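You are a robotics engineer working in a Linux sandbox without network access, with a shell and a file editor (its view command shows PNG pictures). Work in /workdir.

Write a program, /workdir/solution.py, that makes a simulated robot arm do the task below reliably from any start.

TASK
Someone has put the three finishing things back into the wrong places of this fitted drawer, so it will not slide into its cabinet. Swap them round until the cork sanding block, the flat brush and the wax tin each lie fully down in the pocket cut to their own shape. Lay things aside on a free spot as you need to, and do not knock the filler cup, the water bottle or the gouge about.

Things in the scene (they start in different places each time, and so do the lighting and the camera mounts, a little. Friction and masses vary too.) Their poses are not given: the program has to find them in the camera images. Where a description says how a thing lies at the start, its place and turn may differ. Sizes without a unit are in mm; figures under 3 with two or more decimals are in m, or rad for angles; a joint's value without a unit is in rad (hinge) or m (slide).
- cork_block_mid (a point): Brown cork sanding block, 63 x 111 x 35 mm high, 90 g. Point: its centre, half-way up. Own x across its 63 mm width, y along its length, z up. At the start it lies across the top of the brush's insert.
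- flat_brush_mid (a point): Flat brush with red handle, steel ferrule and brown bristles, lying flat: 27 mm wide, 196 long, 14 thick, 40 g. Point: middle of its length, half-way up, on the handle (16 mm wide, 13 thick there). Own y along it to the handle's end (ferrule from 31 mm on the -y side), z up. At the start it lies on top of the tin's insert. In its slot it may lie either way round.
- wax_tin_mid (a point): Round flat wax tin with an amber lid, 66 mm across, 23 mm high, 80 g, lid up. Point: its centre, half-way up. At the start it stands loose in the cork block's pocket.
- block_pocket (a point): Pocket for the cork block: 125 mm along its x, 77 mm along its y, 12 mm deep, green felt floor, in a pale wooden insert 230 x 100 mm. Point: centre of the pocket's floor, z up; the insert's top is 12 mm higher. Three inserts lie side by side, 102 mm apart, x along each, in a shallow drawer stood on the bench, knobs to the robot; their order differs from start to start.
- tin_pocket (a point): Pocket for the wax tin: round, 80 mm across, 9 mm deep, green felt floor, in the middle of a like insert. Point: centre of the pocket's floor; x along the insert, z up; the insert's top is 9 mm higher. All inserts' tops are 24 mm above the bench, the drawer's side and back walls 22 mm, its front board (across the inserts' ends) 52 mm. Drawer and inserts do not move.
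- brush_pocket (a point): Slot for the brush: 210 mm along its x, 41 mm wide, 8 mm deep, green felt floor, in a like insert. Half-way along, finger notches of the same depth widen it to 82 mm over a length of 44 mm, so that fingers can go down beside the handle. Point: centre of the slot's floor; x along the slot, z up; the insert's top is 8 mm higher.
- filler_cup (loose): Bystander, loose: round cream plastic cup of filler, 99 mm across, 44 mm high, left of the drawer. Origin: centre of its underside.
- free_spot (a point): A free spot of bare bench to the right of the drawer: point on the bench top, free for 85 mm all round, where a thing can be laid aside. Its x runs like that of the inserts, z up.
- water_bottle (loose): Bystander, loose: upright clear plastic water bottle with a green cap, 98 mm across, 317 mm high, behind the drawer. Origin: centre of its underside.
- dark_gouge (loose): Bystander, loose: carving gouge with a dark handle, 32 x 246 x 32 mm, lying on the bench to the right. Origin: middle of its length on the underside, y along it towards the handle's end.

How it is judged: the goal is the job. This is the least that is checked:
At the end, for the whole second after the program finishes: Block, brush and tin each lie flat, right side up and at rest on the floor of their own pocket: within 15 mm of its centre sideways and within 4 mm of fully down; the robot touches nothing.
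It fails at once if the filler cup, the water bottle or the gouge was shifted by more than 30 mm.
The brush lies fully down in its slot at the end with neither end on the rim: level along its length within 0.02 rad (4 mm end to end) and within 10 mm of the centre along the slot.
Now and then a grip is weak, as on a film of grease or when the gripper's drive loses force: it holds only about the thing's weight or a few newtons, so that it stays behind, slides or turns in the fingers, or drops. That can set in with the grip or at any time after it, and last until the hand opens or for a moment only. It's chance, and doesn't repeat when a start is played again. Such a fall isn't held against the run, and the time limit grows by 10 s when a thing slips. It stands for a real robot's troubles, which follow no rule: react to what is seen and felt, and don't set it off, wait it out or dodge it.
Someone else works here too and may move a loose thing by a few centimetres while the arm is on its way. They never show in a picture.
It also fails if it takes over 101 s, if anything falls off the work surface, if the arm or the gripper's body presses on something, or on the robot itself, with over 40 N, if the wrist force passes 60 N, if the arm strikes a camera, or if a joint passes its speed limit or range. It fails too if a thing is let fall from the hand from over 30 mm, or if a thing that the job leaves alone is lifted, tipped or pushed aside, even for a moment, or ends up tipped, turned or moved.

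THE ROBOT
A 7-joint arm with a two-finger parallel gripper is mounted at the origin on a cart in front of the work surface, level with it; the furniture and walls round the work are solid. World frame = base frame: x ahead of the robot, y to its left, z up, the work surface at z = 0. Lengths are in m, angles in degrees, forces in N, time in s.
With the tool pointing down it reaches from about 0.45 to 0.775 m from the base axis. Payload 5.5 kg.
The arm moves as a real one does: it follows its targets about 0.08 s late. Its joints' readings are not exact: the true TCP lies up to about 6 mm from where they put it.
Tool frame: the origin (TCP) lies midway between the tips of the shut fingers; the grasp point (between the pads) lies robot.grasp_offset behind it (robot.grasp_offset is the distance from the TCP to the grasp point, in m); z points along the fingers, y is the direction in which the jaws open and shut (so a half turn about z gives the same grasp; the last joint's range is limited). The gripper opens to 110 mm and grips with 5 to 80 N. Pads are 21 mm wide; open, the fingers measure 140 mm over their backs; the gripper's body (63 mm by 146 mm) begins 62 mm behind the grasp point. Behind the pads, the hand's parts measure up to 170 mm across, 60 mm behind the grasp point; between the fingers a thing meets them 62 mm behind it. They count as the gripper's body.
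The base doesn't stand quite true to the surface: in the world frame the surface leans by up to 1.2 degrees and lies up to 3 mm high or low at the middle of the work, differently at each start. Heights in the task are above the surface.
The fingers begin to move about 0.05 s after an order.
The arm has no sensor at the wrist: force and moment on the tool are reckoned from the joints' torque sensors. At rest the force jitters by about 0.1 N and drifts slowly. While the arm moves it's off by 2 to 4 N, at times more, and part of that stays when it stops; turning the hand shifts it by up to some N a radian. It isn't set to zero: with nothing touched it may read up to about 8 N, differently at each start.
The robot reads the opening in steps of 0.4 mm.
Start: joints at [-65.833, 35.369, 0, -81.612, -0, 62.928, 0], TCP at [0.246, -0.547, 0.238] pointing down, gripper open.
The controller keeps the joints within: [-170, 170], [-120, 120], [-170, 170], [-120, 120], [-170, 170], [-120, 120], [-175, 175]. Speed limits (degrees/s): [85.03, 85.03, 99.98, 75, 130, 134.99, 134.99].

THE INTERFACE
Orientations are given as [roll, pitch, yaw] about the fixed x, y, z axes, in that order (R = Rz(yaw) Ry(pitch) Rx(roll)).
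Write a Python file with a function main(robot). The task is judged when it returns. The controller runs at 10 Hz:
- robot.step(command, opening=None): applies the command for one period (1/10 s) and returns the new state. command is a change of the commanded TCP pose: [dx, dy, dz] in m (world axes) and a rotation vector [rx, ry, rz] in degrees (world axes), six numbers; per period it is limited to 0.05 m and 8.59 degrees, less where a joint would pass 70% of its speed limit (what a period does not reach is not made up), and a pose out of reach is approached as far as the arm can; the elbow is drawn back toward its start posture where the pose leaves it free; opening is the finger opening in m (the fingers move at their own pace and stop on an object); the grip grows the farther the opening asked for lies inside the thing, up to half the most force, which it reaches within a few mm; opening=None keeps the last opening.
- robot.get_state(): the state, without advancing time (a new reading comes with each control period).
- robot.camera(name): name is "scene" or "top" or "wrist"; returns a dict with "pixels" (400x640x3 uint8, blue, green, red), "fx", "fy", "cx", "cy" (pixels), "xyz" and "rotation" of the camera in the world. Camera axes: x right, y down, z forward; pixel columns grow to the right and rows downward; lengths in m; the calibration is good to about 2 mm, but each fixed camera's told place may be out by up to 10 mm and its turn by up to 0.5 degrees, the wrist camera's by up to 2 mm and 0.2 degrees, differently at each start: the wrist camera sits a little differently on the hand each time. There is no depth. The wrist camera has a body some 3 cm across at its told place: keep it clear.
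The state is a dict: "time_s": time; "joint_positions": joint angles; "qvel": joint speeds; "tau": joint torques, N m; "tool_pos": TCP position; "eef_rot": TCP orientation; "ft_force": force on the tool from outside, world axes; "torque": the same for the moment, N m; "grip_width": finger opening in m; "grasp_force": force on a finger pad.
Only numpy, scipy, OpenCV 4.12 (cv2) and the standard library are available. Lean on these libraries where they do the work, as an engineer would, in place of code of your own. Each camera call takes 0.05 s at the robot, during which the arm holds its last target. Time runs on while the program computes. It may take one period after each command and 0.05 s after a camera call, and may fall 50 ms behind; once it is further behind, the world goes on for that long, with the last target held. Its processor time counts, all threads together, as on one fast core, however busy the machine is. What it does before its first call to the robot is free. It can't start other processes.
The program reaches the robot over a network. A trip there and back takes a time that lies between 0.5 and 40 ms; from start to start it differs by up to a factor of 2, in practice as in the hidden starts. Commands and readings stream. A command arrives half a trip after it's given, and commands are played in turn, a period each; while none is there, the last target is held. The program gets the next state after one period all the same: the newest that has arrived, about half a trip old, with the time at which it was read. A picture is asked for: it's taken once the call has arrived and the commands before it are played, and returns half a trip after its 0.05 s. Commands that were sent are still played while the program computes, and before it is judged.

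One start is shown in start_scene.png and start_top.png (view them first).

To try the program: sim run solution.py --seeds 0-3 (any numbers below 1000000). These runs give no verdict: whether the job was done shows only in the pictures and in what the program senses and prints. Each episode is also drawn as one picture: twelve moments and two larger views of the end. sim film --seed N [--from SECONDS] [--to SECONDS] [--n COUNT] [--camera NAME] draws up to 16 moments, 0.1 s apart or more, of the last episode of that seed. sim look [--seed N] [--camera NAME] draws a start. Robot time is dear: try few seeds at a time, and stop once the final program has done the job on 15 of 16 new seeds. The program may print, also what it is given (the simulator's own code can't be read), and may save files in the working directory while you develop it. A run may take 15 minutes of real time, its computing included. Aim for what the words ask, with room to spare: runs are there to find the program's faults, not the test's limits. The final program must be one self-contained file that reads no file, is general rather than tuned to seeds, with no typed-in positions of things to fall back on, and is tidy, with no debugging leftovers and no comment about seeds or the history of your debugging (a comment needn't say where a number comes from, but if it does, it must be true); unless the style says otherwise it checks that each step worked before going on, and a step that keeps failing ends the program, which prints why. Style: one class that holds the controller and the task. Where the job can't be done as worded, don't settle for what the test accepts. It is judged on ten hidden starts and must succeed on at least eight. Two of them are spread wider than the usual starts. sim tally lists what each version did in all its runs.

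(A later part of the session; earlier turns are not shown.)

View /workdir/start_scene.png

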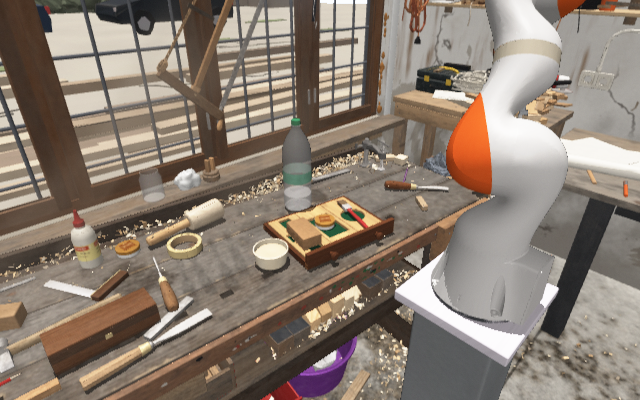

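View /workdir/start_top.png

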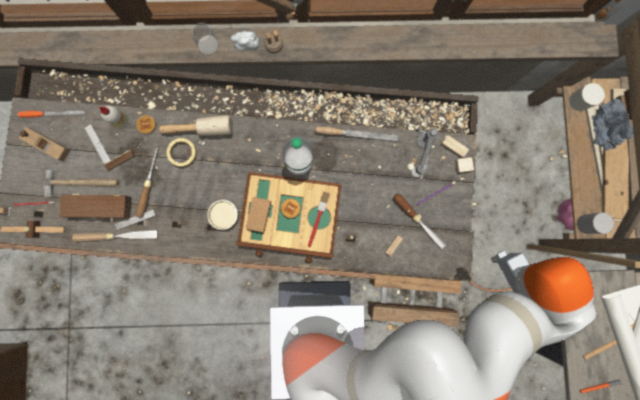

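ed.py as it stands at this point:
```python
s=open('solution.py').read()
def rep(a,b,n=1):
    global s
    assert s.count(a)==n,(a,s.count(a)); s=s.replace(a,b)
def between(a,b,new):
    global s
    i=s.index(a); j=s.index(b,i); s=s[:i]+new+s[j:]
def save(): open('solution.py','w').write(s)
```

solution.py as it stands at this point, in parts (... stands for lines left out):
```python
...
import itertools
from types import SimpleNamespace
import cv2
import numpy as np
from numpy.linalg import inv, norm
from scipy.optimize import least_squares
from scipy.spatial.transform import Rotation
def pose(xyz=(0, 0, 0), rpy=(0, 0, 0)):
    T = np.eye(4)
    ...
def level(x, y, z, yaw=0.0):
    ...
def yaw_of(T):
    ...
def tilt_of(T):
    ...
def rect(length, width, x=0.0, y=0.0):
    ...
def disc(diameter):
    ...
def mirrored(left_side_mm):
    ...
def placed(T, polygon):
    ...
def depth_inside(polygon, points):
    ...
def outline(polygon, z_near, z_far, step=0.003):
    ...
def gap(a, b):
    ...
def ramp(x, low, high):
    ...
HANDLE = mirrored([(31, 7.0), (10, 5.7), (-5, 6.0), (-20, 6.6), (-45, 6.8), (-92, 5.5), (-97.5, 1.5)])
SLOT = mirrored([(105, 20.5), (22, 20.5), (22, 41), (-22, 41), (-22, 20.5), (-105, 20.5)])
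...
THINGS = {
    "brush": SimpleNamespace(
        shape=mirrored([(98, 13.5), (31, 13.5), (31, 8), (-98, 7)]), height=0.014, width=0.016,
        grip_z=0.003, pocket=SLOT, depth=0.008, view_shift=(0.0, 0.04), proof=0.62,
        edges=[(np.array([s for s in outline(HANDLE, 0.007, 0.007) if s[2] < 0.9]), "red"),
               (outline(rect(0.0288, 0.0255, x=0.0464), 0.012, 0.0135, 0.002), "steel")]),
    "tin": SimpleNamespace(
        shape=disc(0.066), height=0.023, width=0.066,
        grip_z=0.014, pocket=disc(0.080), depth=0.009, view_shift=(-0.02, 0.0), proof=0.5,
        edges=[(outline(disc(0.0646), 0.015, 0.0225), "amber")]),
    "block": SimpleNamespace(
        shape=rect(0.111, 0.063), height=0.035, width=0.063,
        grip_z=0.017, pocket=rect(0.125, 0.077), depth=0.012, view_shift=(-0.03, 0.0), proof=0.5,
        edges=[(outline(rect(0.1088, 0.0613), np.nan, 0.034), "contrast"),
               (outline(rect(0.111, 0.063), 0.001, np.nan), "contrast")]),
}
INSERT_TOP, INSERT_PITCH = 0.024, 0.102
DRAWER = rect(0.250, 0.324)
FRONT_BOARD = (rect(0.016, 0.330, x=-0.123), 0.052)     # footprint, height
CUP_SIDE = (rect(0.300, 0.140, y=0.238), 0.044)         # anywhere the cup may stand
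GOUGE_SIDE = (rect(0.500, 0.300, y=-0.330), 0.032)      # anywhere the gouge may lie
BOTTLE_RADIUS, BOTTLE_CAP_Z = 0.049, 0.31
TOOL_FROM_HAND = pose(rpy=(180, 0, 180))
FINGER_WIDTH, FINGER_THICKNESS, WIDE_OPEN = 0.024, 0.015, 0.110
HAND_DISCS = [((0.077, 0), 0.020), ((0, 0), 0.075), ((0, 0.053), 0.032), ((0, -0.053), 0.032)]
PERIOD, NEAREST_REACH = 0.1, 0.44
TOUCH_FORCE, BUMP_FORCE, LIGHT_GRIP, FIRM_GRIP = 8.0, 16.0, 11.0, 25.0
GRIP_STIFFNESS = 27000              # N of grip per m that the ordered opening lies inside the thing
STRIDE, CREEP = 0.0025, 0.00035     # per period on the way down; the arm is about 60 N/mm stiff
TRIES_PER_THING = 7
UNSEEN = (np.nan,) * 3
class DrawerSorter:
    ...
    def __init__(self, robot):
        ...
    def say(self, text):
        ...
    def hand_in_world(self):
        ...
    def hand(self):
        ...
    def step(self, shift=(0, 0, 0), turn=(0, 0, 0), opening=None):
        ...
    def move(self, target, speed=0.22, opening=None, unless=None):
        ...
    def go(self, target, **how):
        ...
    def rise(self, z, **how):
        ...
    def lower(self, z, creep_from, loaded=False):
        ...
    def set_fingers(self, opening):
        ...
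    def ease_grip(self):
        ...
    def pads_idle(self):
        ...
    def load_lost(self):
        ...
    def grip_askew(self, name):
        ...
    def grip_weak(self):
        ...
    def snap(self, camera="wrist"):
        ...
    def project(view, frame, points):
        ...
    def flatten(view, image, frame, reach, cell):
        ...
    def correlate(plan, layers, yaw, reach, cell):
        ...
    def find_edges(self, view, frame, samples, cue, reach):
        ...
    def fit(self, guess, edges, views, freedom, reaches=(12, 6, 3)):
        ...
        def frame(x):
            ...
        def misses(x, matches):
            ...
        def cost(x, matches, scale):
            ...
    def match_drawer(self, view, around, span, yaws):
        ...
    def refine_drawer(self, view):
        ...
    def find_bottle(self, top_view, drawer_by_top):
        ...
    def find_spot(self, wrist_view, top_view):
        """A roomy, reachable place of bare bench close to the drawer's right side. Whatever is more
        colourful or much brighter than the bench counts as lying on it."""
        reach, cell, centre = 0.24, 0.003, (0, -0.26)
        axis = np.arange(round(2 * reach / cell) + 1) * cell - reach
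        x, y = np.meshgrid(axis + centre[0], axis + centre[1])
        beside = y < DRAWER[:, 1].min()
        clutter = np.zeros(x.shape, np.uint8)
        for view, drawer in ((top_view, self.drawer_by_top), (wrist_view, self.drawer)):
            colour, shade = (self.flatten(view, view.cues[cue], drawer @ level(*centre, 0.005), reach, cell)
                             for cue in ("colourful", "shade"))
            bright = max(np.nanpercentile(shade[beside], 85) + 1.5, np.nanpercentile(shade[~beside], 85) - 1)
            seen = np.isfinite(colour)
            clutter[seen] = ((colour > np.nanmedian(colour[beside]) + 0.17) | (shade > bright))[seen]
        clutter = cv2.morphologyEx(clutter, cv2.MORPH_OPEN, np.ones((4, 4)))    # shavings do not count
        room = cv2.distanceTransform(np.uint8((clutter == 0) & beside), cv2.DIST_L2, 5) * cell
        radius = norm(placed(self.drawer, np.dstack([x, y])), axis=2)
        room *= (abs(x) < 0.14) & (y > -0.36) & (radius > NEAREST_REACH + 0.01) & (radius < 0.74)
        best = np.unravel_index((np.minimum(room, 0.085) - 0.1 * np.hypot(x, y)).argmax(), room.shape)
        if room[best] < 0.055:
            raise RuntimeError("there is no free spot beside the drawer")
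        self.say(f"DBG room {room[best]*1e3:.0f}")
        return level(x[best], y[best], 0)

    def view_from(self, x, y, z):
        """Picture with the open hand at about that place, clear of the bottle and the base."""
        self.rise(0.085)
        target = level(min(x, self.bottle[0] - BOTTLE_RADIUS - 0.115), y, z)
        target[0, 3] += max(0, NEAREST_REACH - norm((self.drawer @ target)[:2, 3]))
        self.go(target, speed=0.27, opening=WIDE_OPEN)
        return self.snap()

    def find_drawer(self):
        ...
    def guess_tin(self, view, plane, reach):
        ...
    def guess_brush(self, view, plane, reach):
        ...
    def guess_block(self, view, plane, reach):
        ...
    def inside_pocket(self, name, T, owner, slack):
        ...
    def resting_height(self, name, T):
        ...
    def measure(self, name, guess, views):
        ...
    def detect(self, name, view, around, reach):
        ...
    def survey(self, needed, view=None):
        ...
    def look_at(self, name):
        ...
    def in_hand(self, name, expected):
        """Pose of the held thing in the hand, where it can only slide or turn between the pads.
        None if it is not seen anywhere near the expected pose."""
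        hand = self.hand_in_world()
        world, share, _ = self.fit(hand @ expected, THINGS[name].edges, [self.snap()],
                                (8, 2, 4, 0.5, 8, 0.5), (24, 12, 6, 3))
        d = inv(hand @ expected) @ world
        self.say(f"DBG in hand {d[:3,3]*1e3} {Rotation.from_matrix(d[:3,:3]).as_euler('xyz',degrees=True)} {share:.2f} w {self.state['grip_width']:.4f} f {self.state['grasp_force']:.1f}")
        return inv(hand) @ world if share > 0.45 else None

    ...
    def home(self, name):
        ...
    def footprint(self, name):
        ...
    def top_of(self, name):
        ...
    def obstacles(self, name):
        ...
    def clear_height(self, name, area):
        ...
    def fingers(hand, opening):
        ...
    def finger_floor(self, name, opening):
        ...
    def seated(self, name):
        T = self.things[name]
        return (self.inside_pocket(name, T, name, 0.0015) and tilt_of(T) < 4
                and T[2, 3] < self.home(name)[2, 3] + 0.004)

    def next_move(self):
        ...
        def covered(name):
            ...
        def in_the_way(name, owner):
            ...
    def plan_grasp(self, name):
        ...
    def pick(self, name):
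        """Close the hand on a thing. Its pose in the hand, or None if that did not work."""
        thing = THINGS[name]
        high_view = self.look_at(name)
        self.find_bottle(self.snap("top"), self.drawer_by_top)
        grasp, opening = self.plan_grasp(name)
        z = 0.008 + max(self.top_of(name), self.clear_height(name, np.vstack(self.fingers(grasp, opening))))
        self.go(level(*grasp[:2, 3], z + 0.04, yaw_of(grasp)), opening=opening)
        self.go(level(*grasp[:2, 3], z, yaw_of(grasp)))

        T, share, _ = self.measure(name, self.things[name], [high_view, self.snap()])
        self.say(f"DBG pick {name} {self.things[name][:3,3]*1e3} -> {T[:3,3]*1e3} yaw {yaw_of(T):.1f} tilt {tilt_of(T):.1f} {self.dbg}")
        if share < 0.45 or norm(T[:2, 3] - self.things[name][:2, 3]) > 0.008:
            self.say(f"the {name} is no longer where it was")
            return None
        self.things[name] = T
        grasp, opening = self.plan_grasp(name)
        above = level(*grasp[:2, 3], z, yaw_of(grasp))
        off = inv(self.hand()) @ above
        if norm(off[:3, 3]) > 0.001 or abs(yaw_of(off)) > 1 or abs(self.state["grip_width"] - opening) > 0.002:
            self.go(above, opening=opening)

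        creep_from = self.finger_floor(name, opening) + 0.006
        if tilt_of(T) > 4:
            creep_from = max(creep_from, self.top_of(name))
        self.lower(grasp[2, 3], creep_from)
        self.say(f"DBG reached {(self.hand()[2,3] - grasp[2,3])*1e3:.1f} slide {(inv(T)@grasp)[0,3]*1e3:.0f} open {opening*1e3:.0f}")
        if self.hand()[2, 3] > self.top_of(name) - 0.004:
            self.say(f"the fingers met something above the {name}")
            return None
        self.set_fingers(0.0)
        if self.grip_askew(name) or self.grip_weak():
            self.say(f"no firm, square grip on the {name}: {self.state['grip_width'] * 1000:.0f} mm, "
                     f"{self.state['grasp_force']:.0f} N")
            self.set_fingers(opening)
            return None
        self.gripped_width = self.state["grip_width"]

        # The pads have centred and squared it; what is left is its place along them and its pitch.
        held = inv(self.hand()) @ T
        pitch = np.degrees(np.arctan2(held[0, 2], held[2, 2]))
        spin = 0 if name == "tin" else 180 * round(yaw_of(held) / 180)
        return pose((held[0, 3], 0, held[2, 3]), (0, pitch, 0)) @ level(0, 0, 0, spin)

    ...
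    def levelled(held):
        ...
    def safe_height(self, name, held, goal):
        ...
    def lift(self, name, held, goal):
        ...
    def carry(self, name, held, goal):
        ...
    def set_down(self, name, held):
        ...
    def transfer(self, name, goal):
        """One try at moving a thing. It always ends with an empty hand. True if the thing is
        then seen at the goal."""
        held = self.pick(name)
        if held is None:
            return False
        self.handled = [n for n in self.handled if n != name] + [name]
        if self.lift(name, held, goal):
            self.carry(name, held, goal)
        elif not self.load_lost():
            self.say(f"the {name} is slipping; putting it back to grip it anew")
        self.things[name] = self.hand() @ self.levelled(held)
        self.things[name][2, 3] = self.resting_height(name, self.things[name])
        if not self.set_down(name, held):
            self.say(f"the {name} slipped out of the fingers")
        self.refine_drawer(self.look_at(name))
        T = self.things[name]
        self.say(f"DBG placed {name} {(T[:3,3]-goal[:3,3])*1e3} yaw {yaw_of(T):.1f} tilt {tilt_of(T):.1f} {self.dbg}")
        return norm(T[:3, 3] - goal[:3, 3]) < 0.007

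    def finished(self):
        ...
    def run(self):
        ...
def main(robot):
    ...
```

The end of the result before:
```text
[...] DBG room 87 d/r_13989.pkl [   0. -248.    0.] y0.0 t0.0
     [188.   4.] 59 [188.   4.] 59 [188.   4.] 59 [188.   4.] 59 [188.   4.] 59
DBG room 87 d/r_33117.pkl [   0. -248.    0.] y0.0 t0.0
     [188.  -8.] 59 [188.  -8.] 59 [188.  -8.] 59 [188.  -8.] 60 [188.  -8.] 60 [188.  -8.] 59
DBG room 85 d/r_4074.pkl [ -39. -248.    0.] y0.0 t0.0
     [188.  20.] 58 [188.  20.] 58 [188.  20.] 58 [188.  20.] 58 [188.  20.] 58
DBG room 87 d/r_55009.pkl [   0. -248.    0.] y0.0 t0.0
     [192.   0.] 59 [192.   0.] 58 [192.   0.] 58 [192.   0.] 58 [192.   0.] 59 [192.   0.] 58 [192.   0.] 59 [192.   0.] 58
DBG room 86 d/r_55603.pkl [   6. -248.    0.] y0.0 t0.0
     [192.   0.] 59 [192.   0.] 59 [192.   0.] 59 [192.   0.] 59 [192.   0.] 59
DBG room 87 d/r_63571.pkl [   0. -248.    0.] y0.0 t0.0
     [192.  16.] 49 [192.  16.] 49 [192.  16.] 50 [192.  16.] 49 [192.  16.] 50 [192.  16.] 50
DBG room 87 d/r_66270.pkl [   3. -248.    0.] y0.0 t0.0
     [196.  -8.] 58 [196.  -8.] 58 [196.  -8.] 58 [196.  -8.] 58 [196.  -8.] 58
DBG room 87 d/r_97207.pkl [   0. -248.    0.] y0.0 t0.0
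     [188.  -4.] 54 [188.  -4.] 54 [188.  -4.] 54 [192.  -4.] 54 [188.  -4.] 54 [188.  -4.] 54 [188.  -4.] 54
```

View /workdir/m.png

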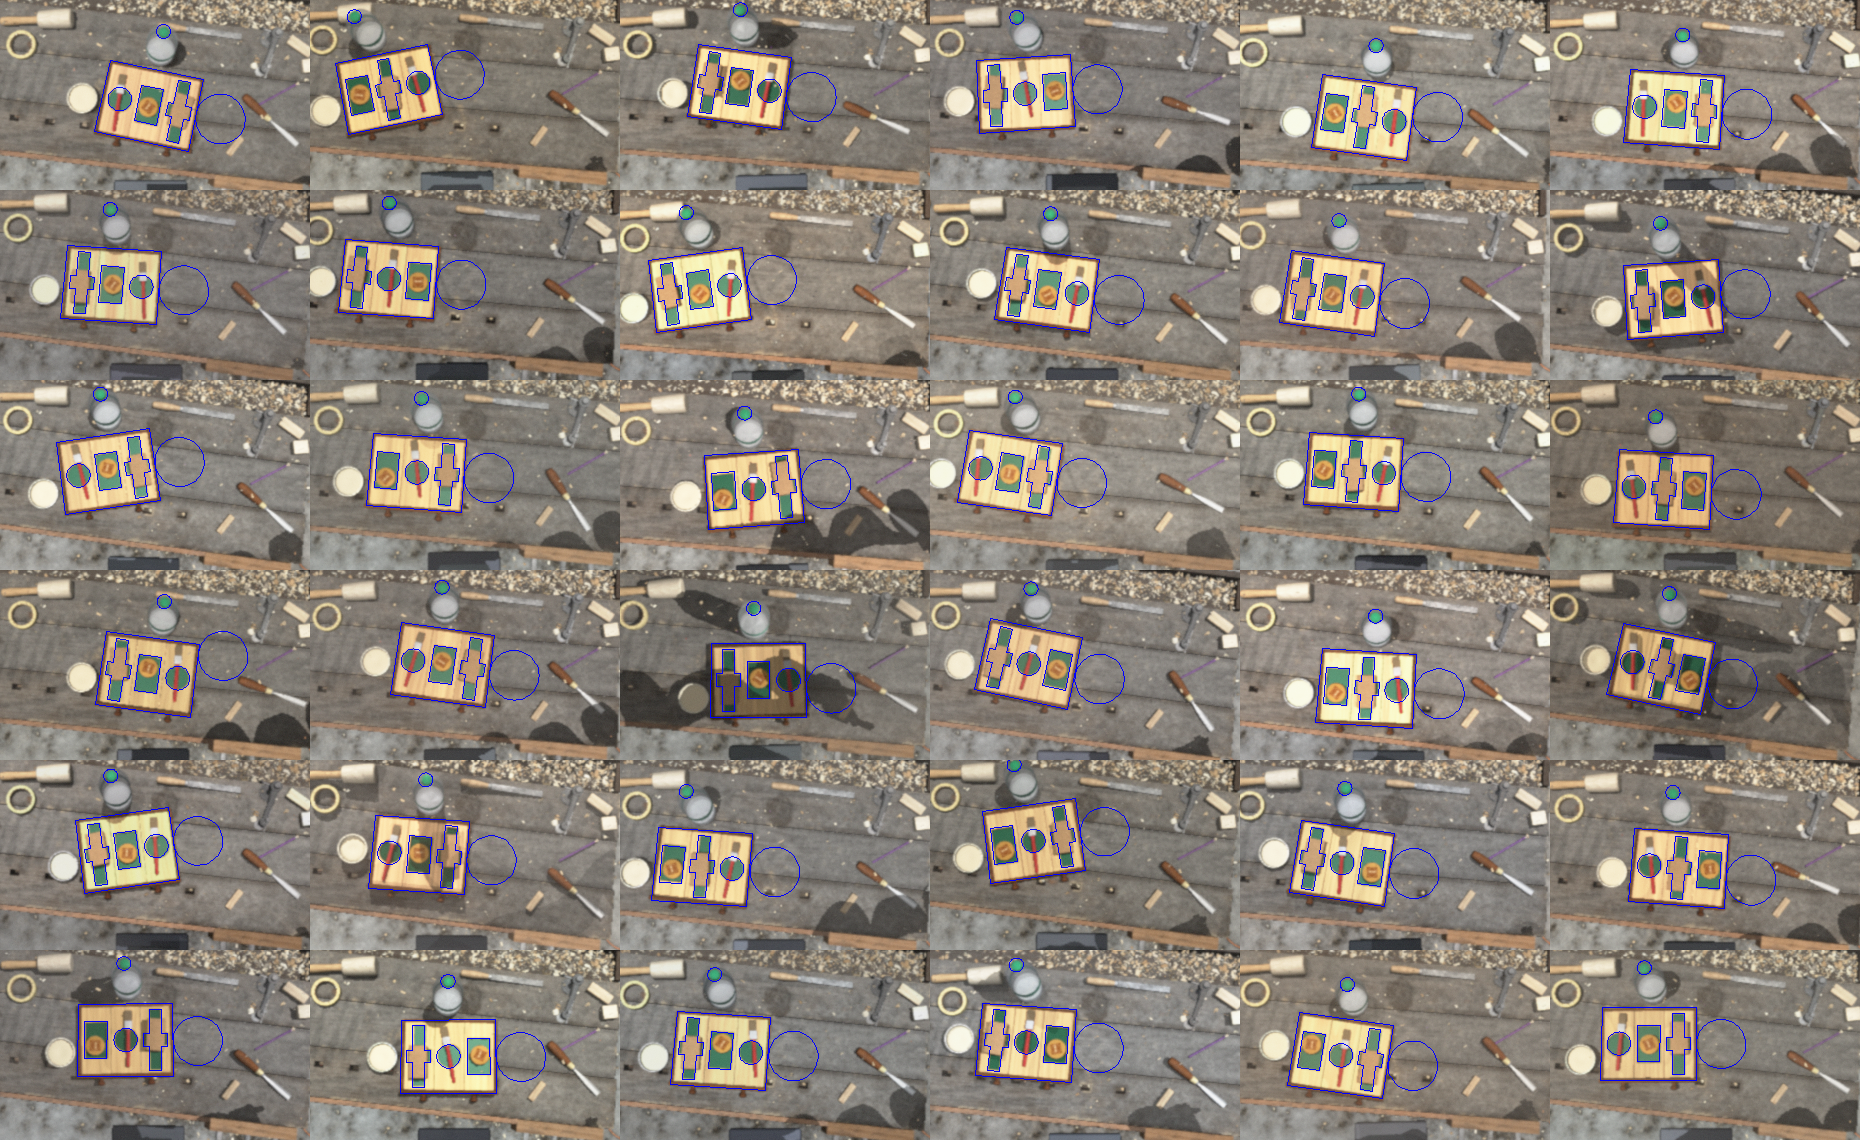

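```bash
cd /workdir; python3 - <<'E'
from ed import *
import ed
rep("room *= (abs(x) < 0.14) & (y > -0.36) & (radius > NEAREST_REACH + 0.01) & (radius < 0.74)","room *= (x > -0.12) & (x < 0.08) & (y > -0.36)     # farther back, the way there would pass the bottle\n        room *= (radius > NEAREST_REACH + 0.01) & (radius < 0.74)")
rep("np.minimum(room, 0.085) - 0.1 *","np.minimum(room, 0.085) - 0.15 *")
rep("0.1, 0.44","0.1, 0.43")
rep('''        target = level(min(x, self.bottle[0] - BOTTLE_RADIUS - 0.115), y, z)
''','''        if abs(y - self.bottle[1]) < 0.18:
            x = min(x, self.bottle[0] - BOTTLE_RADIUS - 0.115)
        target = level(x, y, z)
''')
rep('''        high_view = self.look_at(name)
''','''        last_seen = self.things[name][:2, 3]
        high_view = self.look_at(name)
        if norm(self.things[name][:2, 3] - last_seen) > 0.015:
            self.say(f"the {name} has been moved since it was last seen")
''')
open('dbg_solution.py','w').write(ed.s)
L=[l for l in ed.s.split('\n') if 'DBG' not in l and 'self.dbg' not in l and 'd = inv(hand @ expected)' not in l]
ed.s='\n'.join(L)
rep('''        T = self.things[name]
        return norm(T[:3, 3] - goal[:3, 3]) < 0.007''','''        return norm(self.things[name][:3, 3] - goal[:3, 3]) < 0.007''')
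save()
E
cat solution.py; awk 'length>110' solution.py | wc -l
```

```text
"""Put the cork block, the brush and the wax tin back into their own pockets of the drawer.

The top camera finds the drawer roughly; everything finer comes from fitting outlines to wrist
pictures. The program then repeats: choose a move, look, pick, carry low, set down by touch,
look again - until all three things are seen lying in their pockets.

Poses are 4x4 matrices in the drawer frame unless said otherwise: origin on the bench under the
middle insert, x along the inserts away from the robot, y to the left, z up. A thing's origin is
the centre of its underside, x along its length. The hand's origin is the TCP, z up the fingers,
x towards the wrist camera. Lengths are in m, angles in degrees, forces in N.
"""
import itertools
from types import SimpleNamespace

import cv2
import numpy as np
from numpy.linalg import inv, norm
from scipy.optimize import least_squares
from scipy.spatial.transform import Rotation


def pose(xyz=(0, 0, 0), rpy=(0, 0, 0)):
    T = np.eye(4)
    T[:3, :3] = Rotation.from_euler("xyz", rpy, degrees=True).as_matrix()
    T[:3, 3] = xyz
    return T


def level(x, y, z, yaw=0.0):
    return pose((x, y, z), (0, 0, yaw))


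def yaw_of(T):
    return np.degrees(np.arctan2(T[1, 0], T[0, 0]))


def tilt_of(T):
    return np.degrees(np.arccos(min(T[2, 2], 1.0)))


def rect(length, width, x=0.0, y=0.0):
    return np.array([[1, -1], [1, 1], [-1, 1], [-1, -1]]) * [length / 2, width / 2] + [x, y]


def disc(diameter):
    a = np.linspace(0, 2 * np.pi, 48, endpoint=False)
    return diameter / 2 * np.c_[np.cos(a), np.sin(a)]


def mirrored(left_side_mm):
    """Anticlockwise polygon from its +y half, listed from +x to -x in mm."""
    half = np.array(left_side_mm) / 1000
    return np.vstack([half, half[::-1] * [1, -1]])


def placed(T, polygon):
    return polygon @ T[:2, :2].T + T[:2, 3]


def depth_inside(polygon, points):
    """Signed distance of each point from the polygon's border, positive inside."""
    border = np.float32(polygon * 1000)
    return np.array([cv2.pointPolygonTest(border, tuple(p), True) for p in points * 1000]) / 1000


def outline(polygon, z_near, z_far, step=0.003):
    """Border samples as rows of x, y, outward normal, and the height at which the border shows
    when that side faces the camera or faces away from it (NaN: it does not show then)."""
    rows = []
    for a, b in zip(polygon, np.roll(polygon, -1, axis=0)):
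        along, count = (b - a) / norm(b - a), max(1, int(norm(b - a) / step))
        rows += [[*(a + (b - a) * (k + 0.5) / count), along[1], -along[0], z_near, z_far]
                 for k in range(count)]
    return np.array(rows)


def gap(a, b):
    """Distance between two polygons, negative where they overlap."""
    return -max(depth_inside(p, outline(q, 0, 0, 0.008)[:, :2]).max() for p, q in ((a, b), (b, a)))


def ramp(x, low, high):
    return np.clip((x - low) / (high - low), 0, 1)


HANDLE = mirrored([(31, 7.0), (10, 5.7), (-5, 6.0), (-20, 6.6), (-45, 6.8), (-92, 5.5), (-97.5, 1.5)])
SLOT = mirrored([(105, 20.5), (22, 20.5), (22, 41), (-22, 41), (-22, 20.5), (-105, 20.5)])

# The things, in the order in which they are best put home.
#   grip_z      height of the fingertips above the underside
#   view_shift  where the hand hovers for a look, so that a second look from above gives parallax
#   edges       outlines to fit, each with the picture cue that shows it
#   proof       share of these outlines that must be seen for a find to count
THINGS = {
    "brush": SimpleNamespace(
        shape=mirrored([(98, 13.5), (31, 13.5), (31, 8), (-98, 7)]), height=0.014, width=0.016,
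        grip_z=0.003, pocket=SLOT, depth=0.008, view_shift=(0.0, 0.04), proof=0.62,
        edges=[(np.array([s for s in outline(HANDLE, 0.007, 0.007) if s[2] < 0.9]), "red"),
               (outline(rect(0.0288, 0.0255, x=0.0464), 0.012, 0.0135, 0.002), "steel")]),
    "tin": SimpleNamespace(
        shape=disc(0.066), height=0.023, width=0.066,
        grip_z=0.014, pocket=disc(0.080), depth=0.009, view_shift=(-0.02, 0.0), proof=0.5,
        edges=[(outline(disc(0.0646), 0.015, 0.0225), "amber")]),
    "block": SimpleNamespace(
        shape=rect(0.111, 0.063), height=0.035, width=0.063,
        grip_z=0.017, pocket=rect(0.125, 0.077), depth=0.012, view_shift=(-0.03, 0.0), proof=0.5,
        edges=[(outline(rect(0.1088, 0.0613), np.nan, 0.034), "contrast"),
               (outline(rect(0.111, 0.063), 0.001, np.nan), "contrast")]),
}
INSERT_TOP, INSERT_PITCH = 0.024, 0.102
DRAWER = rect(0.250, 0.324)
FRONT_BOARD = (rect(0.016, 0.330, x=-0.123), 0.052)     # footprint, height
CUP_SIDE = (rect(0.300, 0.140, y=0.238), 0.044)         # anywhere the cup may stand
GOUGE_SIDE = (rect(0.500, 0.300, y=-0.330), 0.032)      # anywhere the gouge may lie
BOTTLE_RADIUS, BOTTLE_CAP_Z = 0.049, 0.31

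TOOL_FROM_HAND = pose(rpy=(180, 0, 180))
FINGER_WIDTH, FINGER_THICKNESS, WIDE_OPEN = 0.024, 0.015, 0.110
HAND_DISCS = [((0.077, 0), 0.020), ((0, 0), 0.075), ((0, 0.053), 0.032), ((0, -0.053), 0.032)]
PERIOD, NEAREST_REACH = 0.1, 0.43
TOUCH_FORCE, BUMP_FORCE, LIGHT_GRIP, FIRM_GRIP = 8.0, 16.0, 11.0, 25.0
GRIP_STIFFNESS = 27000              # N of grip per m that the ordered opening lies inside the thing
STRIDE, CREEP = 0.0025, 0.00035     # per period on the way down; the arm is about 60 N/mm stiff
TRIES_PER_THING = 7
UNSEEN = (np.nan,) * 3


class DrawerSorter:
    """The arm's controller, its eyes and the task."""

    def __init__(self, robot):
        self.robot = robot
        self.state = robot.get_state()
        self.command = self.hand_in_world()     # commanded hand pose, world frame
        self.drawer = np.eye(4)                 # drawer frame in the world
        self.pocket_y = {}
        self.drawer_views = []
        self.bottle = None
        self.spot = None
        self.gripped_width = None
        self.things = {}                        # last known poses
        self.handled = []                       # names, in the order in which they were moved
        self.put_back = False                   # whether the last try ended with putting it back

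    def say(self, text):
        print(f"{self.state['time_s']:5.1f} s  {text}")

    # ---------------------------------------------------------------- motion

    def hand_in_world(self):
        return pose(self.state["tool_pos"], self.state["eef_rot"]) @ TOOL_FROM_HAND

    def hand(self):
        return inv(self.drawer) @ self.hand_in_world()

    def step(self, shift=(0, 0, 0), turn=(0, 0, 0), opening=None):
        self.state = self.robot.step(np.r_[shift, turn], opening)
        self.command[:3, 3] += shift
        rotation = Rotation.from_rotvec(turn, degrees=True).as_matrix()
        self.command[:3, :3] = rotation @ self.command[:3, :3]

    def move(self, target, speed=0.22, opening=None, unless=None):
        """Go straight to a hand pose. False if stopped by a bump or by the test `unless`."""
        goal = self.drawer @ target
        shift = goal[:3, 3] - self.command[:3, 3]
        turn = Rotation.from_matrix(goal[:3, :3] @ self.command[:3, :3].T).as_rotvec(degrees=True)
        seconds = max(norm(shift) / speed, norm(turn) / 40, 0.15 + 1.8 * np.sqrt(norm(shift)))
        progress = (1 - np.cos(np.linspace(0, np.pi, int(np.ceil(seconds / PERIOD)) + 1))) / 2
        unloaded = self.state["ft_force"]
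        for share in [*np.diff(progress), 0.0, 0.0]:
            self.step(shift * share, turn * share, opening)
            if norm(self.state["ft_force"] - unloaded) > BUMP_FORCE:
                self.say("bumped into something")
                self.step(self.state["tool_pos"] - self.command[:3, 3] - shift * share)
                return False
            if unless and unless():
                self.step()
                self.step()
                return False
        if norm(self.state["tool_pos"] - goal[:3, 3]) > 0.001:  # the arm fell short of its orders
            self.step()
            self.command = self.hand_in_world()
            return False
        return True

    def go(self, target, **how):
        """A move that has to arrive."""
        if not any(self.move(target, **how) for _ in range(3)):
            raise RuntimeError("the arm cannot get to where it has to be")

    def rise(self, z, **how):
        target = inv(self.drawer) @ self.command
        if target[2, 3] >= z:
            return True
        target[2, 3] = z
        return self.move(target, **how)

    def lower(self, z, creep_from, loaded=False):
        """Lower the fingertips to height z, creeping below creep_from; stop at a touch. A load may
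        be pressed harder until then, which turns it level, and the arm stops if it is lost."""
        up, unloaded = self.drawer[:3, 2], self.state["ft_force"]
        now, waited = (inv(self.drawer) @ self.command)[2, 3], 0
        while waited < 2 and not (loaded and self.pads_idle()):
            stride = max(0, min(now - z, np.clip((now - creep_from) / 2, CREEP, STRIDE)))
            waited += stride < 1e-6
            now -= stride
            self.step(-up * stride)
            limit = BUMP_FORCE if loaded and now > creep_from + 0.002 else TOUCH_FORCE
            if (self.state["ft_force"] - unloaded) @ up > limit:
                self.step(up * ((self.state["tool_pos"] - self.command[:3, 3]) @ up + 0.001))
                return

    def set_fingers(self, opening):
        """Order an opening and wait until the fingers stand still."""
        for count in range(12):
            before = self.state["grip_width"]
            self.step(opening=opening)
            if count >= 2 and abs(self.state["grip_width"] - before) < 0.0005:
                break

    def ease_grip(self):
        """Hold so lightly that the thing gives in the fingers when it meets something."""
        opening = min(self.gripped_width, self.state["grip_width"]) - 0.0001
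        for _ in range(4):
            self.step(opening=opening)
        excess = np.clip(self.state["grasp_force"] - LIGHT_GRIP, 0, LIGHT_GRIP)
        self.step(opening=opening + excess / GRIP_STIFFNESS)

    def pads_idle(self):
        return self.state["grasp_force"] < 0.5

    def load_lost(self):
        """True if the hand is empty. When the pads feel nothing, the fingers shut to make sure."""
        if self.pads_idle():
            self.set_fingers(0.0)
        return self.state["grip_width"] < 0.006

    def grip_askew(self, name):
        return abs(self.state["grip_width"] - THINGS[name].width) > 0.007

    def grip_weak(self):
        return self.state["grasp_force"] < FIRM_GRIP

    # ---------------------------------------------------------------- pictures

    def snap(self, camera="wrist"):
        """Take a picture and derive cues from colour ratios, which shadows hardly change.
        The cues are NaN where the hand is in the way."""
        shot = self.robot.camera(camera)
        b, g, r = cv2.split(cv2.GaussianBlur(np.float32(shot["pixels"]), (0, 0), 0.8) + 4)
        total, weakest, strongest = r + g + b, cv2.min(cv2.min(r, g), b), cv2.max(cv2.max(r, g), b)
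        colourful, shade = 1 - weakest / strongest, 5 * np.log(total)
        view = SimpleNamespace(
            T=pose(shot["xyz"], shot["rotation"]),
            K=np.array([[shot["fx"], 0, shot["cx"]], [0, shot["fy"], shot["cy"]], [0, 0, 1]]))
        view.cues = {
            "colourful": colourful,
            "felt": ramp((g - r) / (g + r), -0.05, 0.10) * ramp((g - b) / (g + b), 0.02, 0.06),
            "red": ramp((r - 2 * g + b) / total, 0.12, 0.23) * (b < 0.7 * r),
            "amber": ramp((g - b) / (g + b), 0.23, 0.35) * (g < r),
            "steel": 1 - ramp(colourful, 0.12, 0.28),
            "tan": np.float32((g > 0.68 * r) & (g < r) & (b > 0.52 * g) & (b < 0.88 * g)),
            "shade": shade,
            "contrast": cv2.merge([shade, 5 * (r - b) / (r + b), 5 * (g - r) / (g + r)]),
        }
        if camera == "wrist":
            blind = np.zeros(r.shape, np.uint8)
            inner = self.state["grip_width"] / 2
            boxes = [((-0.015, 0.015), (side * (inner - 0.003), side * (inner + 0.020)), (-0.002, 0.07))
                     for side in (1, -1)] + [((0, 0.024), (-0.08, 0.08), (0.07, 0.075))]
            for box in boxes:
                corners = self.project(view, self.hand_in_world(), list(itertools.product(*box)))
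                cv2.fillConvexPoly(blind, cv2.convexHull(np.int32(corners)), 1)
            for cue in view.cues.values():
                cue[blind > 0] = np.nan
        return view

    @staticmethod
    def project(view, frame, points):
        """Pixels of points given in a frame, itself given in the world."""
        P = view.K @ (inv(view.T) @ frame)[:3]
        q = np.asarray(points) @ P[:, :3].T + P[:, 3]
        return q[:, :2] / q[:, 2:]

    @staticmethod
    def flatten(view, image, frame, reach, cell):
        """Map of an image on the xy plane of a world frame: x by column, y by row, both from
        -reach to reach. NaN where nothing is seen."""
        grid = np.array([[cell, 0, -reach], [0, cell, -reach], [0, 0, 0], [0, 0, 1]])
        size = round(2 * reach / cell) + 1
        return cv2.warpPerspective(image, view.K @ (inv(view.T) @ frame)[:3] @ grid, (size, size),
                                   flags=cv2.INTER_LINEAR | cv2.WARP_INVERSE_MAP, borderValue=UNSEEN)

    @staticmethod
    def correlate(plan, layers, yaw, reach, cell):
        """Slide a stencil of (polygon, weight) layers, turned by yaw, over a map."""
        half = round(reach / cell)
        stencil = np.zeros((2 * half + 1, 2 * half + 1), np.float32)
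        turn = level(0, 0, 0, yaw)
        for polygon, weight in layers:
            cv2.fillPoly(stencil, [np.int32((placed(turn, polygon) / cell + half) * 16)], weight, shift=4)
        return cv2.matchTemplate(np.nan_to_num(plan), stencil, cv2.TM_CCORR)

    def find_edges(self, view, frame, samples, cue, reach):
        """Search across a projected outline for the cue's edge. Returns the model points, the
        search directions and the pixels found, and the number of samples that were in sight."""
        near = (((inv(frame) @ view.T)[:2, 3] - samples[:, :2]) * samples[:, 2:4]).sum(1) > 0
        points = np.c_[samples[:, :2], np.where(near, samples[:, 4], samples[:, 5])]
        tangents = np.cross([0, 0, 0.001], np.c_[samples[:, 2:4], np.zeros(len(samples))])
        shows = np.isfinite(points[:, 2])
        if not shows.any():
            return np.zeros((0, 3)), np.zeros((0, 2)), np.zeros((0, 2)), 0
        points, tangents = points[shows], tangents[shows]
        pixels = self.project(view, frame, points)
        along = self.project(view, frame, points + tangents) - pixels
        across = np.c_[-along[:, 1], along[:, 0]] / norm(along, axis=1)[:, None]
        offsets = np.arange(-reach - 1, reach + 1.1, 0.5)
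        rays = np.float32(pixels[:, None] + offsets[:, None] * across[:, None])
        profile = cv2.remap(view.cues[cue], rays, None, cv2.INTER_LINEAR, borderValue=UNSEEN)
< truncated lines 320-544 >
...e, _ = max(options, key=lambda option: option[2], default=(None, 0, 0))
        return T if share > thing.proof else None

    def survey(self, needed, view=None):
        """Update all poses from high over the drawer; look to its sides too for a needed thing
        that is missing. Other things that are not seen keep their last pose."""
        missing = list(THINGS)
        for y in (0.0, -0.22, 0.12, -0.08):
            view = view or self.view_from(0.0, y, 0.26)
            for name in list(missing):
                T = self.detect(name, view, (0, y), 0.21)
                if T is not None:
                    self.things[name] = T
                    missing.remove(name)
            missing, view = [name for name in missing if name in needed], None
            if not missing:
                return
        raise RuntimeError(f"cannot find the {' and the '.join(missing)} lying right side up")

    def look_at(self, name):
        """Update a thing's pose from above it, and return the view."""
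        for _ in range(3):
            x, y, z = self.things[name][:3, 3]
            dx, dy = THINGS[name].view_shift
            view = self.view_from(x + dx, y + dy * (-1 if y > 0.05 else 1), z + THINGS[name].height + 0.125)
            T = self.detect(name, view, (x, y), 0.10)
            if T is None:
                self.survey([name])
                continue
            self.things[name] = T
            if norm(T[:2, 3] - (x, y)) < 0.04:
                return view
        raise RuntimeError(f"cannot get a clear look at the {name}")

    def in_hand(self, name, expected):
        """Pose of the held thing in the hand, where it can only slide or turn between the pads.
        None if it is not seen anywhere near the expected pose."""
        hand = self.hand_in_world()
        world, share, _ = self.fit(hand @ expected, THINGS[name].edges, [self.snap()],
                                (8, 2, 4, 0.5, 8, 0.5), (24, 12, 6, 3))
        return inv(hand) @ world if share > 0.45 else None

    # ---------------------------------------------------------------- planning

    def home(self, name):
        return level(0, self.pocket_y[name], INSERT_TOP - THINGS[name].depth)

    def footprint(self, name):
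        return placed(self.things[name], THINGS[name].shape)

    def top_of(self, name):
        T, thing = self.things[name], THINGS[name]
        return T[2, 3] + thing.height + (thing.shape @ T[2, :2]).max()

    def obstacles(self, name):
        return [FRONT_BOARD, CUP_SIDE] + [(self.footprint(n), self.top_of(n)) for n in THINGS if n != name]

    def clear_height(self, name, area):
        """Height of the tallest obstacle in or next to the hull of some points."""
        hull = cv2.convexHull(np.float32(area))[:, 0].astype(float)
        return max([INSERT_TOP] + [top for shape, top in self.obstacles(name) + [GOUGE_SIDE]
                                   if gap(hull, shape) < 0.008])

    @staticmethod
    def fingers(hand, opening):
        """Footprints of the two fingers."""
        return [placed(hand, rect(FINGER_WIDTH, FINGER_THICKNESS, y=side * (opening + FINGER_THICKNESS) / 2))
                for side in (1, -1)]

    def finger_floor(self, name, opening):
        """Height at which the fingertips would land if the hand went straight down."""
        heights = [0.0]
        for finger in self.fingers(self.hand(), opening):
            heights += [top for shape, top in self.obstacles(name) if gap(finger, shape) < 0.003]
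            if gap(finger, DRAWER) < 0.003:
                heights.append(INSERT_TOP - max(
                    t.depth * (depth_inside(t.pocket + [0, self.pocket_y[n]], finger).min() > 0.003)
                    for n, t in THINGS.items()))
        return max(heights)

    def seated(self, name):
        T = self.things[name]
        return (self.inside_pocket(name, T, name, 0.0015) and tilt_of(T) < 4
                and T[2, 3] < self.home(name)[2, 3] + 0.004)

    def next_move(self):
        """The thing to move and where to: home if that is free, else out of the way."""
        def covered(name):
            later = self.handled[self.handled.index(name) + 1:] if name in self.handled else self.handled
            return any(gap(self.footprint(name), self.footprint(n)) < -0.002 for n in later)

        def in_the_way(name, owner):
            home, thing = self.home(owner), THINGS[owner]
            needed = [placed(home, thing.shape), *self.fingers(home, thing.width + 0.004)]
            return (name != owner and not self.seated(name)
                    and any(gap(self.footprint(name), area) < 0.003 for area in needed))

        movable = [n for n in THINGS if not self.seated(n) and not covered(n)]
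        for name in movable:
            if not any(in_the_way(n, name) for n in THINGS):
                return name, self.home(name)
        for name in reversed(movable):  # the block first: then nothing is carried over it
            spot_free = all(gap(self.footprint(n), placed(self.spot, disc(0.12))) > 0
                            for n in THINGS if n != name)
            if spot_free and any(in_the_way(name, n) for n in THINGS):
                return name, self.spot
        raise RuntimeError("the things block each other and the free spot is taken")

    def plan_grasp(self, name):
        """Hand pose and opening: the most central grip that keeps the hand clear of the rest."""
        thing, T = THINGS[name], self.things[name]
        if name == "tin":
            holds = [(0.0, yaw) for yaw in (0, 30, -30, 60, -60, 90, -90)]
        else:
            holds = [(slide, (yaw_of(T) + 90) % 180 - 90) for slide in (0, -0.008, 0.008, -0.02, 0.02, -0.035)]
        obstacles, options = self.obstacles(name), []
        for rank, (slide, yaw) in enumerate(holds):
            for lift, play in itertools.product((0, 0.008) if name == "block" else (0,), (0.020, 0.010)):
                centre = (T @ [slide, 0, thing.grip_z + lift, 1])[:3]
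                hand, opening = level(*centre, yaw), thing.width + play
                room = [gap(finger, shape) for finger in self.fingers(hand, opening)
                        for shape, top in obstacles if top > centre[2] - 0.002]
                room += [norm(placed(hand, np.array(at)) - self.bottle) - radius - BOTTLE_RADIUS - 0.008
                         for at, radius in HAND_DISCS]
                if min(room) > 0.004:
                    return hand, opening
                options.append((min(room) - 0.0002 * rank, hand, opening))
        return max(options, key=lambda option: option[0])[1:]

    # ---------------------------------------------------------------- handling

    def pick(self, name):
        """Close the hand on a thing. Its pose in the hand, or None if that did not work."""
        thing = THINGS[name]
        last_seen = self.things[name][:2, 3]
        high_view = self.look_at(name)
        if norm(self.things[name][:2, 3] - last_seen) > 0.015:
            self.say(f"the {name} has been moved since it was last seen")
        self.find_bottle(self.snap("top"), self.drawer_by_top)
        grasp, opening = self.plan_grasp(name)
        z = 0.008 + max(self.top_of(name), self.clear_height(name, np.vstack(self.fingers(grasp, opening))))
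        self.go(level(*grasp[:2, 3], z + 0.04, yaw_of(grasp)), opening=opening)
        self.go(level(*grasp[:2, 3], z, yaw_of(grasp)))

        T, share, _ = self.measure(name, self.things[name], [high_view, self.snap()])
        if share < 0.45 or norm(T[:2, 3] - self.things[name][:2, 3]) > 0.008:
            self.say(f"the {name} is no longer where it was")
            return None
        self.things[name] = T
        grasp, opening = self.plan_grasp(name)
        above = level(*grasp[:2, 3], z, yaw_of(grasp))
        off = inv(self.hand()) @ above
        if norm(off[:3, 3]) > 0.001 or abs(yaw_of(off)) > 1 or abs(self.state["grip_width"] - opening) > 0.002:
            self.go(above, opening=opening)

        creep_from = self.finger_floor(name, opening) + 0.006
        if tilt_of(T) > 4:
            creep_from = max(creep_from, self.top_of(name))
        self.lower(grasp[2, 3], creep_from)
        if self.hand()[2, 3] > self.top_of(name) - 0.004:
            self.say(f"the fingers met something above the {name}")
            return None
        self.set_fingers(0.0)
        if self.grip_askew(name) or self.grip_weak():
            self.say(f"no firm, square grip on the {name}: {self.state['grip_width'] * 1000:.0f} mm, "
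                     f"{self.state['grasp_force']:.0f} N")
            self.set_fingers(opening)
            return None
        self.gripped_width = self.state["grip_width"]

        # The pads have centred and squared it; what is left is its place along them and its pitch.
        held = inv(self.hand()) @ T
        pitch = np.degrees(np.arctan2(held[0, 2], held[2, 2]))
        spin = 0 if name == "tin" else 180 * round(yaw_of(held) / 180)
        return pose((held[0, 3], 0, held[2, 3]), (0, pitch, 0)) @ level(0, 0, 0, spin)

    @staticmethod
    def levelled(held):
        """Where a held thing ends up in the hand when it is turned level about the pads."""
        pads = np.array([0, 0, 0.006])
        upright = level(0, 0, 0, 180 * round(yaw_of(held) / 180))
        upright[:3, 3] = pads + upright[:3, :3] @ held[:3, :3].T @ (held[:3, 3] - pads)
        return upright

    def safe_height(self, name, held, goal):
        """Hand height at which the load just clears everything on the straight way to the goal."""
        thing = THINGS[name]
        load = np.vstack([placed(held, thing.shape), *self.fingers(np.eye(4), thing.width)])
        lowest = held[2, 3] + (thing.shape @ held[2, :2]).min()
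        return self.clear_height(name, np.vstack([placed(self.hand(), load), placed(goal, load)])) + 0.012 - lowest

    def lift(self, name, held, goal):
        """Raise the thing for the way to the goal. False if it did not come along as it was gripped."""
        z = max(self.safe_height(name, held, goal), self.hand()[2, 3] + 0.018)
        if not self.rise(z, speed=0.08, unless=self.grip_weak):
            return False
        seen = self.in_hand(name, held)
        steady = seen is not None and tilt_of(inv(held) @ seen) < 7 and seen[2, 3] > held[2, 3] - 0.008
        self.put_back = not steady and not self.put_back    # never twice running
        return not self.put_back

    def carry(self, name, held, goal):
        """Bring the thing over the goal. After a bump or a change in the grip, stop, see how it now
        sits in the fingers and allow for that."""
        along = self.levelled(held)[0, 3]
        for _ in range(4):
            weak = self.grip_weak()
            arrived = self.move(level(goal[0, 3] - along, goal[1, 3], self.hand()[2, 3]), speed=0.12,
                                unless=lambda: self.pads_idle() or self.grip_weak() != weak)
            if self.load_lost() or self.grip_askew(name):
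                return
            seen = self.in_hand(name, held)
            now_along = along if seen is None else self.levelled(seen)[0, 3]
            if arrived and abs(now_along - along) < 0.0025:
                return
            self.say(f"the {name} has shifted in the fingers; allowing for that")
            along = now_along
            if not arrived:
                z = self.hand()[2, 3]
                needed = z + 0.012 if seen is None else self.safe_height(name, seen, goal)
                self.rise(np.clip(needed, z + 0.003, z + 0.025), speed=0.08)

    def set_down(self, name, held):
        """Lower the held thing until it bears on whatever is below, and let go. False if it was
        lost before that."""
        held = self.levelled(held)
        for _ in range(3):
            if self.load_lost():
                return False
            width, T = self.state["grip_width"], self.hand() @ held
            if self.grip_askew(name):   # caught by a corner as it fell: it is down or very nearly so
                self.lower(self.hand()[2, 3] - 0.012, np.inf, loaded=True)
                break
            rest = self.resting_height(name, T)
            z, floor = rest - held[2, 3], self.finger_floor(name, width)
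            below = [top for shape, top in self.obstacles(name) if gap(placed(T, THINGS[name].shape), shape) < 0]
            self.lower(z + max([rest, *below]) - rest + 0.026, floor + 0.004, loaded=True)
            if not self.pads_idle():
                self.ease_grip()
                self.lower(z - 0.003, max(z + 0.001, floor + 0.004), loaded=True)
            if not self.pads_idle():
                break
        self.set_fingers(max(width, THINGS[name].width) + 0.010)
        return True

    def transfer(self, name, goal):
        """One try at moving a thing. It always ends with an empty hand. True if the thing is
        then seen at the goal."""
        held = self.pick(name)
        if held is None:
            return False
        self.handled = [n for n in self.handled if n != name] + [name]
        if self.lift(name, held, goal):
            self.carry(name, held, goal)
        elif not self.load_lost():
            self.say(f"the {name} is slipping; putting it back to grip it anew")
        self.things[name] = self.hand() @ self.levelled(held)
        self.things[name][2, 3] = self.resting_height(name, self.things[name])
        if not self.set_down(name, held):
            self.say(f"the {name} slipped out of the fingers")
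        self.refine_drawer(self.look_at(name))
        return norm(self.things[name][:3, 3] - goal[:3, 3]) < 0.007

    def finished(self):
        """True if a fresh look shows every thing seated. Doubtful ones get a closer look."""
        if not all(map(self.seated, THINGS)):
            return False
        view = self.view_from(-0.01, 0.0, 0.23)
        for name in THINGS:
            T = self.detect(name, view, self.things[name][:2, 3], 0.06)
            if T is not None:
                self.things[name] = T
            if T is None or not self.seated(name):
                self.look_at(name)
        return all(map(self.seated, THINGS))

    def run(self):
        self.survey(THINGS, self.find_drawer())
        tries = dict.fromkeys(THINGS, 0)
        while not self.finished():
            name, goal = self.next_move()
            tries[name] += 1
            if tries[name] > TRIES_PER_THING:
                raise RuntimeError(f"the {name} is still not in its pocket after {TRIES_PER_THING} tries")
            self.say(f"moving the {name} {'aside' if goal is self.spot else 'to its pocket'}")
            if not self.transfer(name, goal):
                self.survey([])
        self.say("all three lie in their pockets, off centre by " + ", ".join(
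            f"{norm(self.things[n][:2, 3] - self.home(n)[:2, 3]) * 1000:.1f} mm ({n})" for n in THINGS))


def main(robot):
    sorter = DrawerSorter(robot)
    try:
        sorter.run()
    except RuntimeError as why:
        sorter.say(f"giving up: {why}")
4
```

```bash
cd /workdir; python3 - <<'E'
from ed import *
rep('''            if unless and unless():''','''            unloaded = 0.8 * unloaded + 0.2 * self.state["ft_force"]    # the reading drifts with the posture
            if unless and unless():''')
rep("        self.pocket_y = {}\n","        self.drawer_by_top = None               # the same, with the top camera's own error in it\n        self.pocket_y = {}\n")
rep('''                                (8, 2, 4, 0.5''','''                                   (8, 2, 4, 0.5''')
rep('''    def safe_height(''','''    @staticmethod
    def lowest(name, held):
        """Height of a held thing's lowest point above the fingertips."""
        return held[2, 3] + (THINGS[name].shape @ held[2, :2]).min()

    def safe_height(''')
rep('''        lowest = held[2, 3] + (thing.shape @ held[2, :2]).min()
        return self.clear_height(name, np.vstack([placed(self.hand(), load), placed(goal, load)])) + 0.012 - lowest
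''','''        way = np.vstack([placed(self.hand(), load), placed(goal, load)])
        return self.clear_height(name, way) + 0.012 - self.lowest(name, held)
''')
rep('''        sits in the fingers and allow for that."""''','''        sits in the fingers and allow for that. Returns that pose, if it is known on arrival."""''')
rep('''self.grip_askew(name):
                return
''','''self.grip_askew(name):
                return None
''')
rep('''< 0.0025:
                return
''','''< 0.0025:
                return seen
''')
rep('''z + 0.025), speed=0.08)
''','''z + 0.025), speed=0.08)
        return None
''')
rep('''    def set_down(self, name, held):
        """Lower the held thing until it bears on whatever is below, and let go. False if it was
        lost before that."""''','''    def set_down(self, name, held, seen):
        """Lower the held thing until it bears on whatever is below, and let go. False if it was
        lost before that. The grip stays firm only as far as the thing was seen to have room."""''')
between("            below = [top for","            if not self.pads_idle():\n                self.ease",'''            if seen is not None:
                under = max([rest] + [top for shape, top in self.obstacles(name)
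                                      if gap(placed(T, THINGS[name].shape), shape) < 0])
                z_firm = under + max(0.026 - held[2, 3], 0.012 - self.lowest(name, seen))
                self.lower(z_firm, floor + 0.004, loaded=True)
''')
rep('''        if self.lift(name, held, goal):
            self.carry(name, held, goal)''','''        seen = None
        if self.lift(name, held, goal):
            seen = self.carry(name, held, goal)''')
rep("self.set_down(name, held):","self.set_down(name, held, seen):")
rep('''            holds = [(slide, (yaw_of(T) + 90) % 180 - 90) for slide in (0, -0.008, 0.008, -0.02, 0.02, -0.035)]''','''            yaw = (yaw_of(T) + 90) % 180 - 90
            holds = [(slide, yaw) for slide in (0, -0.008, 0.008, -0.02, 0.02, -0.035)]''')
rep('''        return [placed(hand, rect(FINGER_WIDTH, FINGER_THICKNESS, y=side * (opening + FINGER_THICKNESS) / 2))
                for side in (1, -1)]''','''        middle = (opening + FINGER_THICKNESS) / 2
        return [placed(hand, rect(FINGER_WIDTH, FINGER_THICKNESS, y=y)) for y in (middle, -middle)]''')
rep('''        if norm(off[:3, 3]) > 0.001 or abs(yaw_of(off)) > 1 or abs(self.state["grip_width"] - opening) > 0.002:''','''        if (norm(off[:3, 3]) > 0.001 or abs(yaw_of(off)) > 1
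                or abs(self.state["grip_width"] - opening) > 0.002):''')
rep('''HAND_DISCS = [''','''# (centre, radius) of the camera, the wrist and the two ends of the gripper's body, seen from above
HAND_DISCS = [''')
save()
E
awk 'length>110' solution.py; sed -n 322,440p solution.py | head -0; sim run solution.py --seeds 100-103
```

```text
seed 100: ran (66.21 s, 1.22 s of it while the program computed)
  peaks (forces smoothed over 0.04 s; joint_speed as a share of its limit): {'wrist_N': 15.84, 'joint_speed': 0.5}
  printed:
      3.5 s  moving the block aside
     16.5 s  moving the brush to its pocket
     30.3 s  moving the tin to its pocket
     41.6 s  moving the block to its pocket
     47.1 s  the block is slipping; putting it back to grip it anew
     51.3 s  moving the block to its pocket
     64.7 s  all three lie in their pockets, off centre by 0.8 mm (brush), 1.2 mm (tin), 1.4 mm (block)
seed 101: ran (57.73 s, 0.78 s of it while the program computed)
  peaks (forces smoothed over 0.04 s; joint_speed as a share of its limit): {'wrist_N': 19.58, 'joint_speed': 0.56}
  printed:
      3.5 s  moving the block aside
     17.2 s  moving the brush to its pocket
     29.3 s  moving the tin to its pocket
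     42.7 s  moving the block to its pocket
     56.3 s  all three lie in their pockets, off centre by 1.4 mm (brush), 2.0 mm (tin), 1.3 mm (block)
seed 102: ran (68.63 s, 1.12 s of it while the program computed)
  peaks (forces smoothed over 0.04 s; joint_speed as a share of its limit): {'wrist_N': 13.94, 'joint_speed': 0.47}
  printed:
      3.7 s  moving the block aside
     18.1 s  moving the brush to its pocket
     31.5 s  moving the tin to its pocket
     37.7 s  the tin is slipping; putting it back to grip it anew
     41.5 s  moving the tin to its pocket
     53.4 s  moving the block to its pocket
     67.2 s  all three lie in their pockets, off centre by 2.2 mm (brush), 1.2 mm (tin), 1.4 mm (block)
seed 103: ran (56.85 s, 0.8 s of it while the program computed)
  peaks (forces smoothed over 0.04 s; joint_speed as a share of its limit): {'wrist_N': 17.59, 'joint_speed': 0.47}
  printed:
      3.6 s  moving the block aside
     16.6 s  moving the brush to its pocket
     28.9 s  moving the tin to its pocket
     40.7 s  moving the block to its pocket
     55.4 s  all three lie in their pockets, off centre by 1.9 mm (brush), 2.1 mm (tin), 0.5 mm (block)
seed 100 drawn, picture: /workdir/pics/film_20_100.png
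seed 101 drawn, picture: /workdir/pics/film_20_101.png
seed 102 drawn, picture: /workdir/pics/film_20_102.png
seed 103 drawn, picture: /workdir/pics/film_20_103.png
4 run
```

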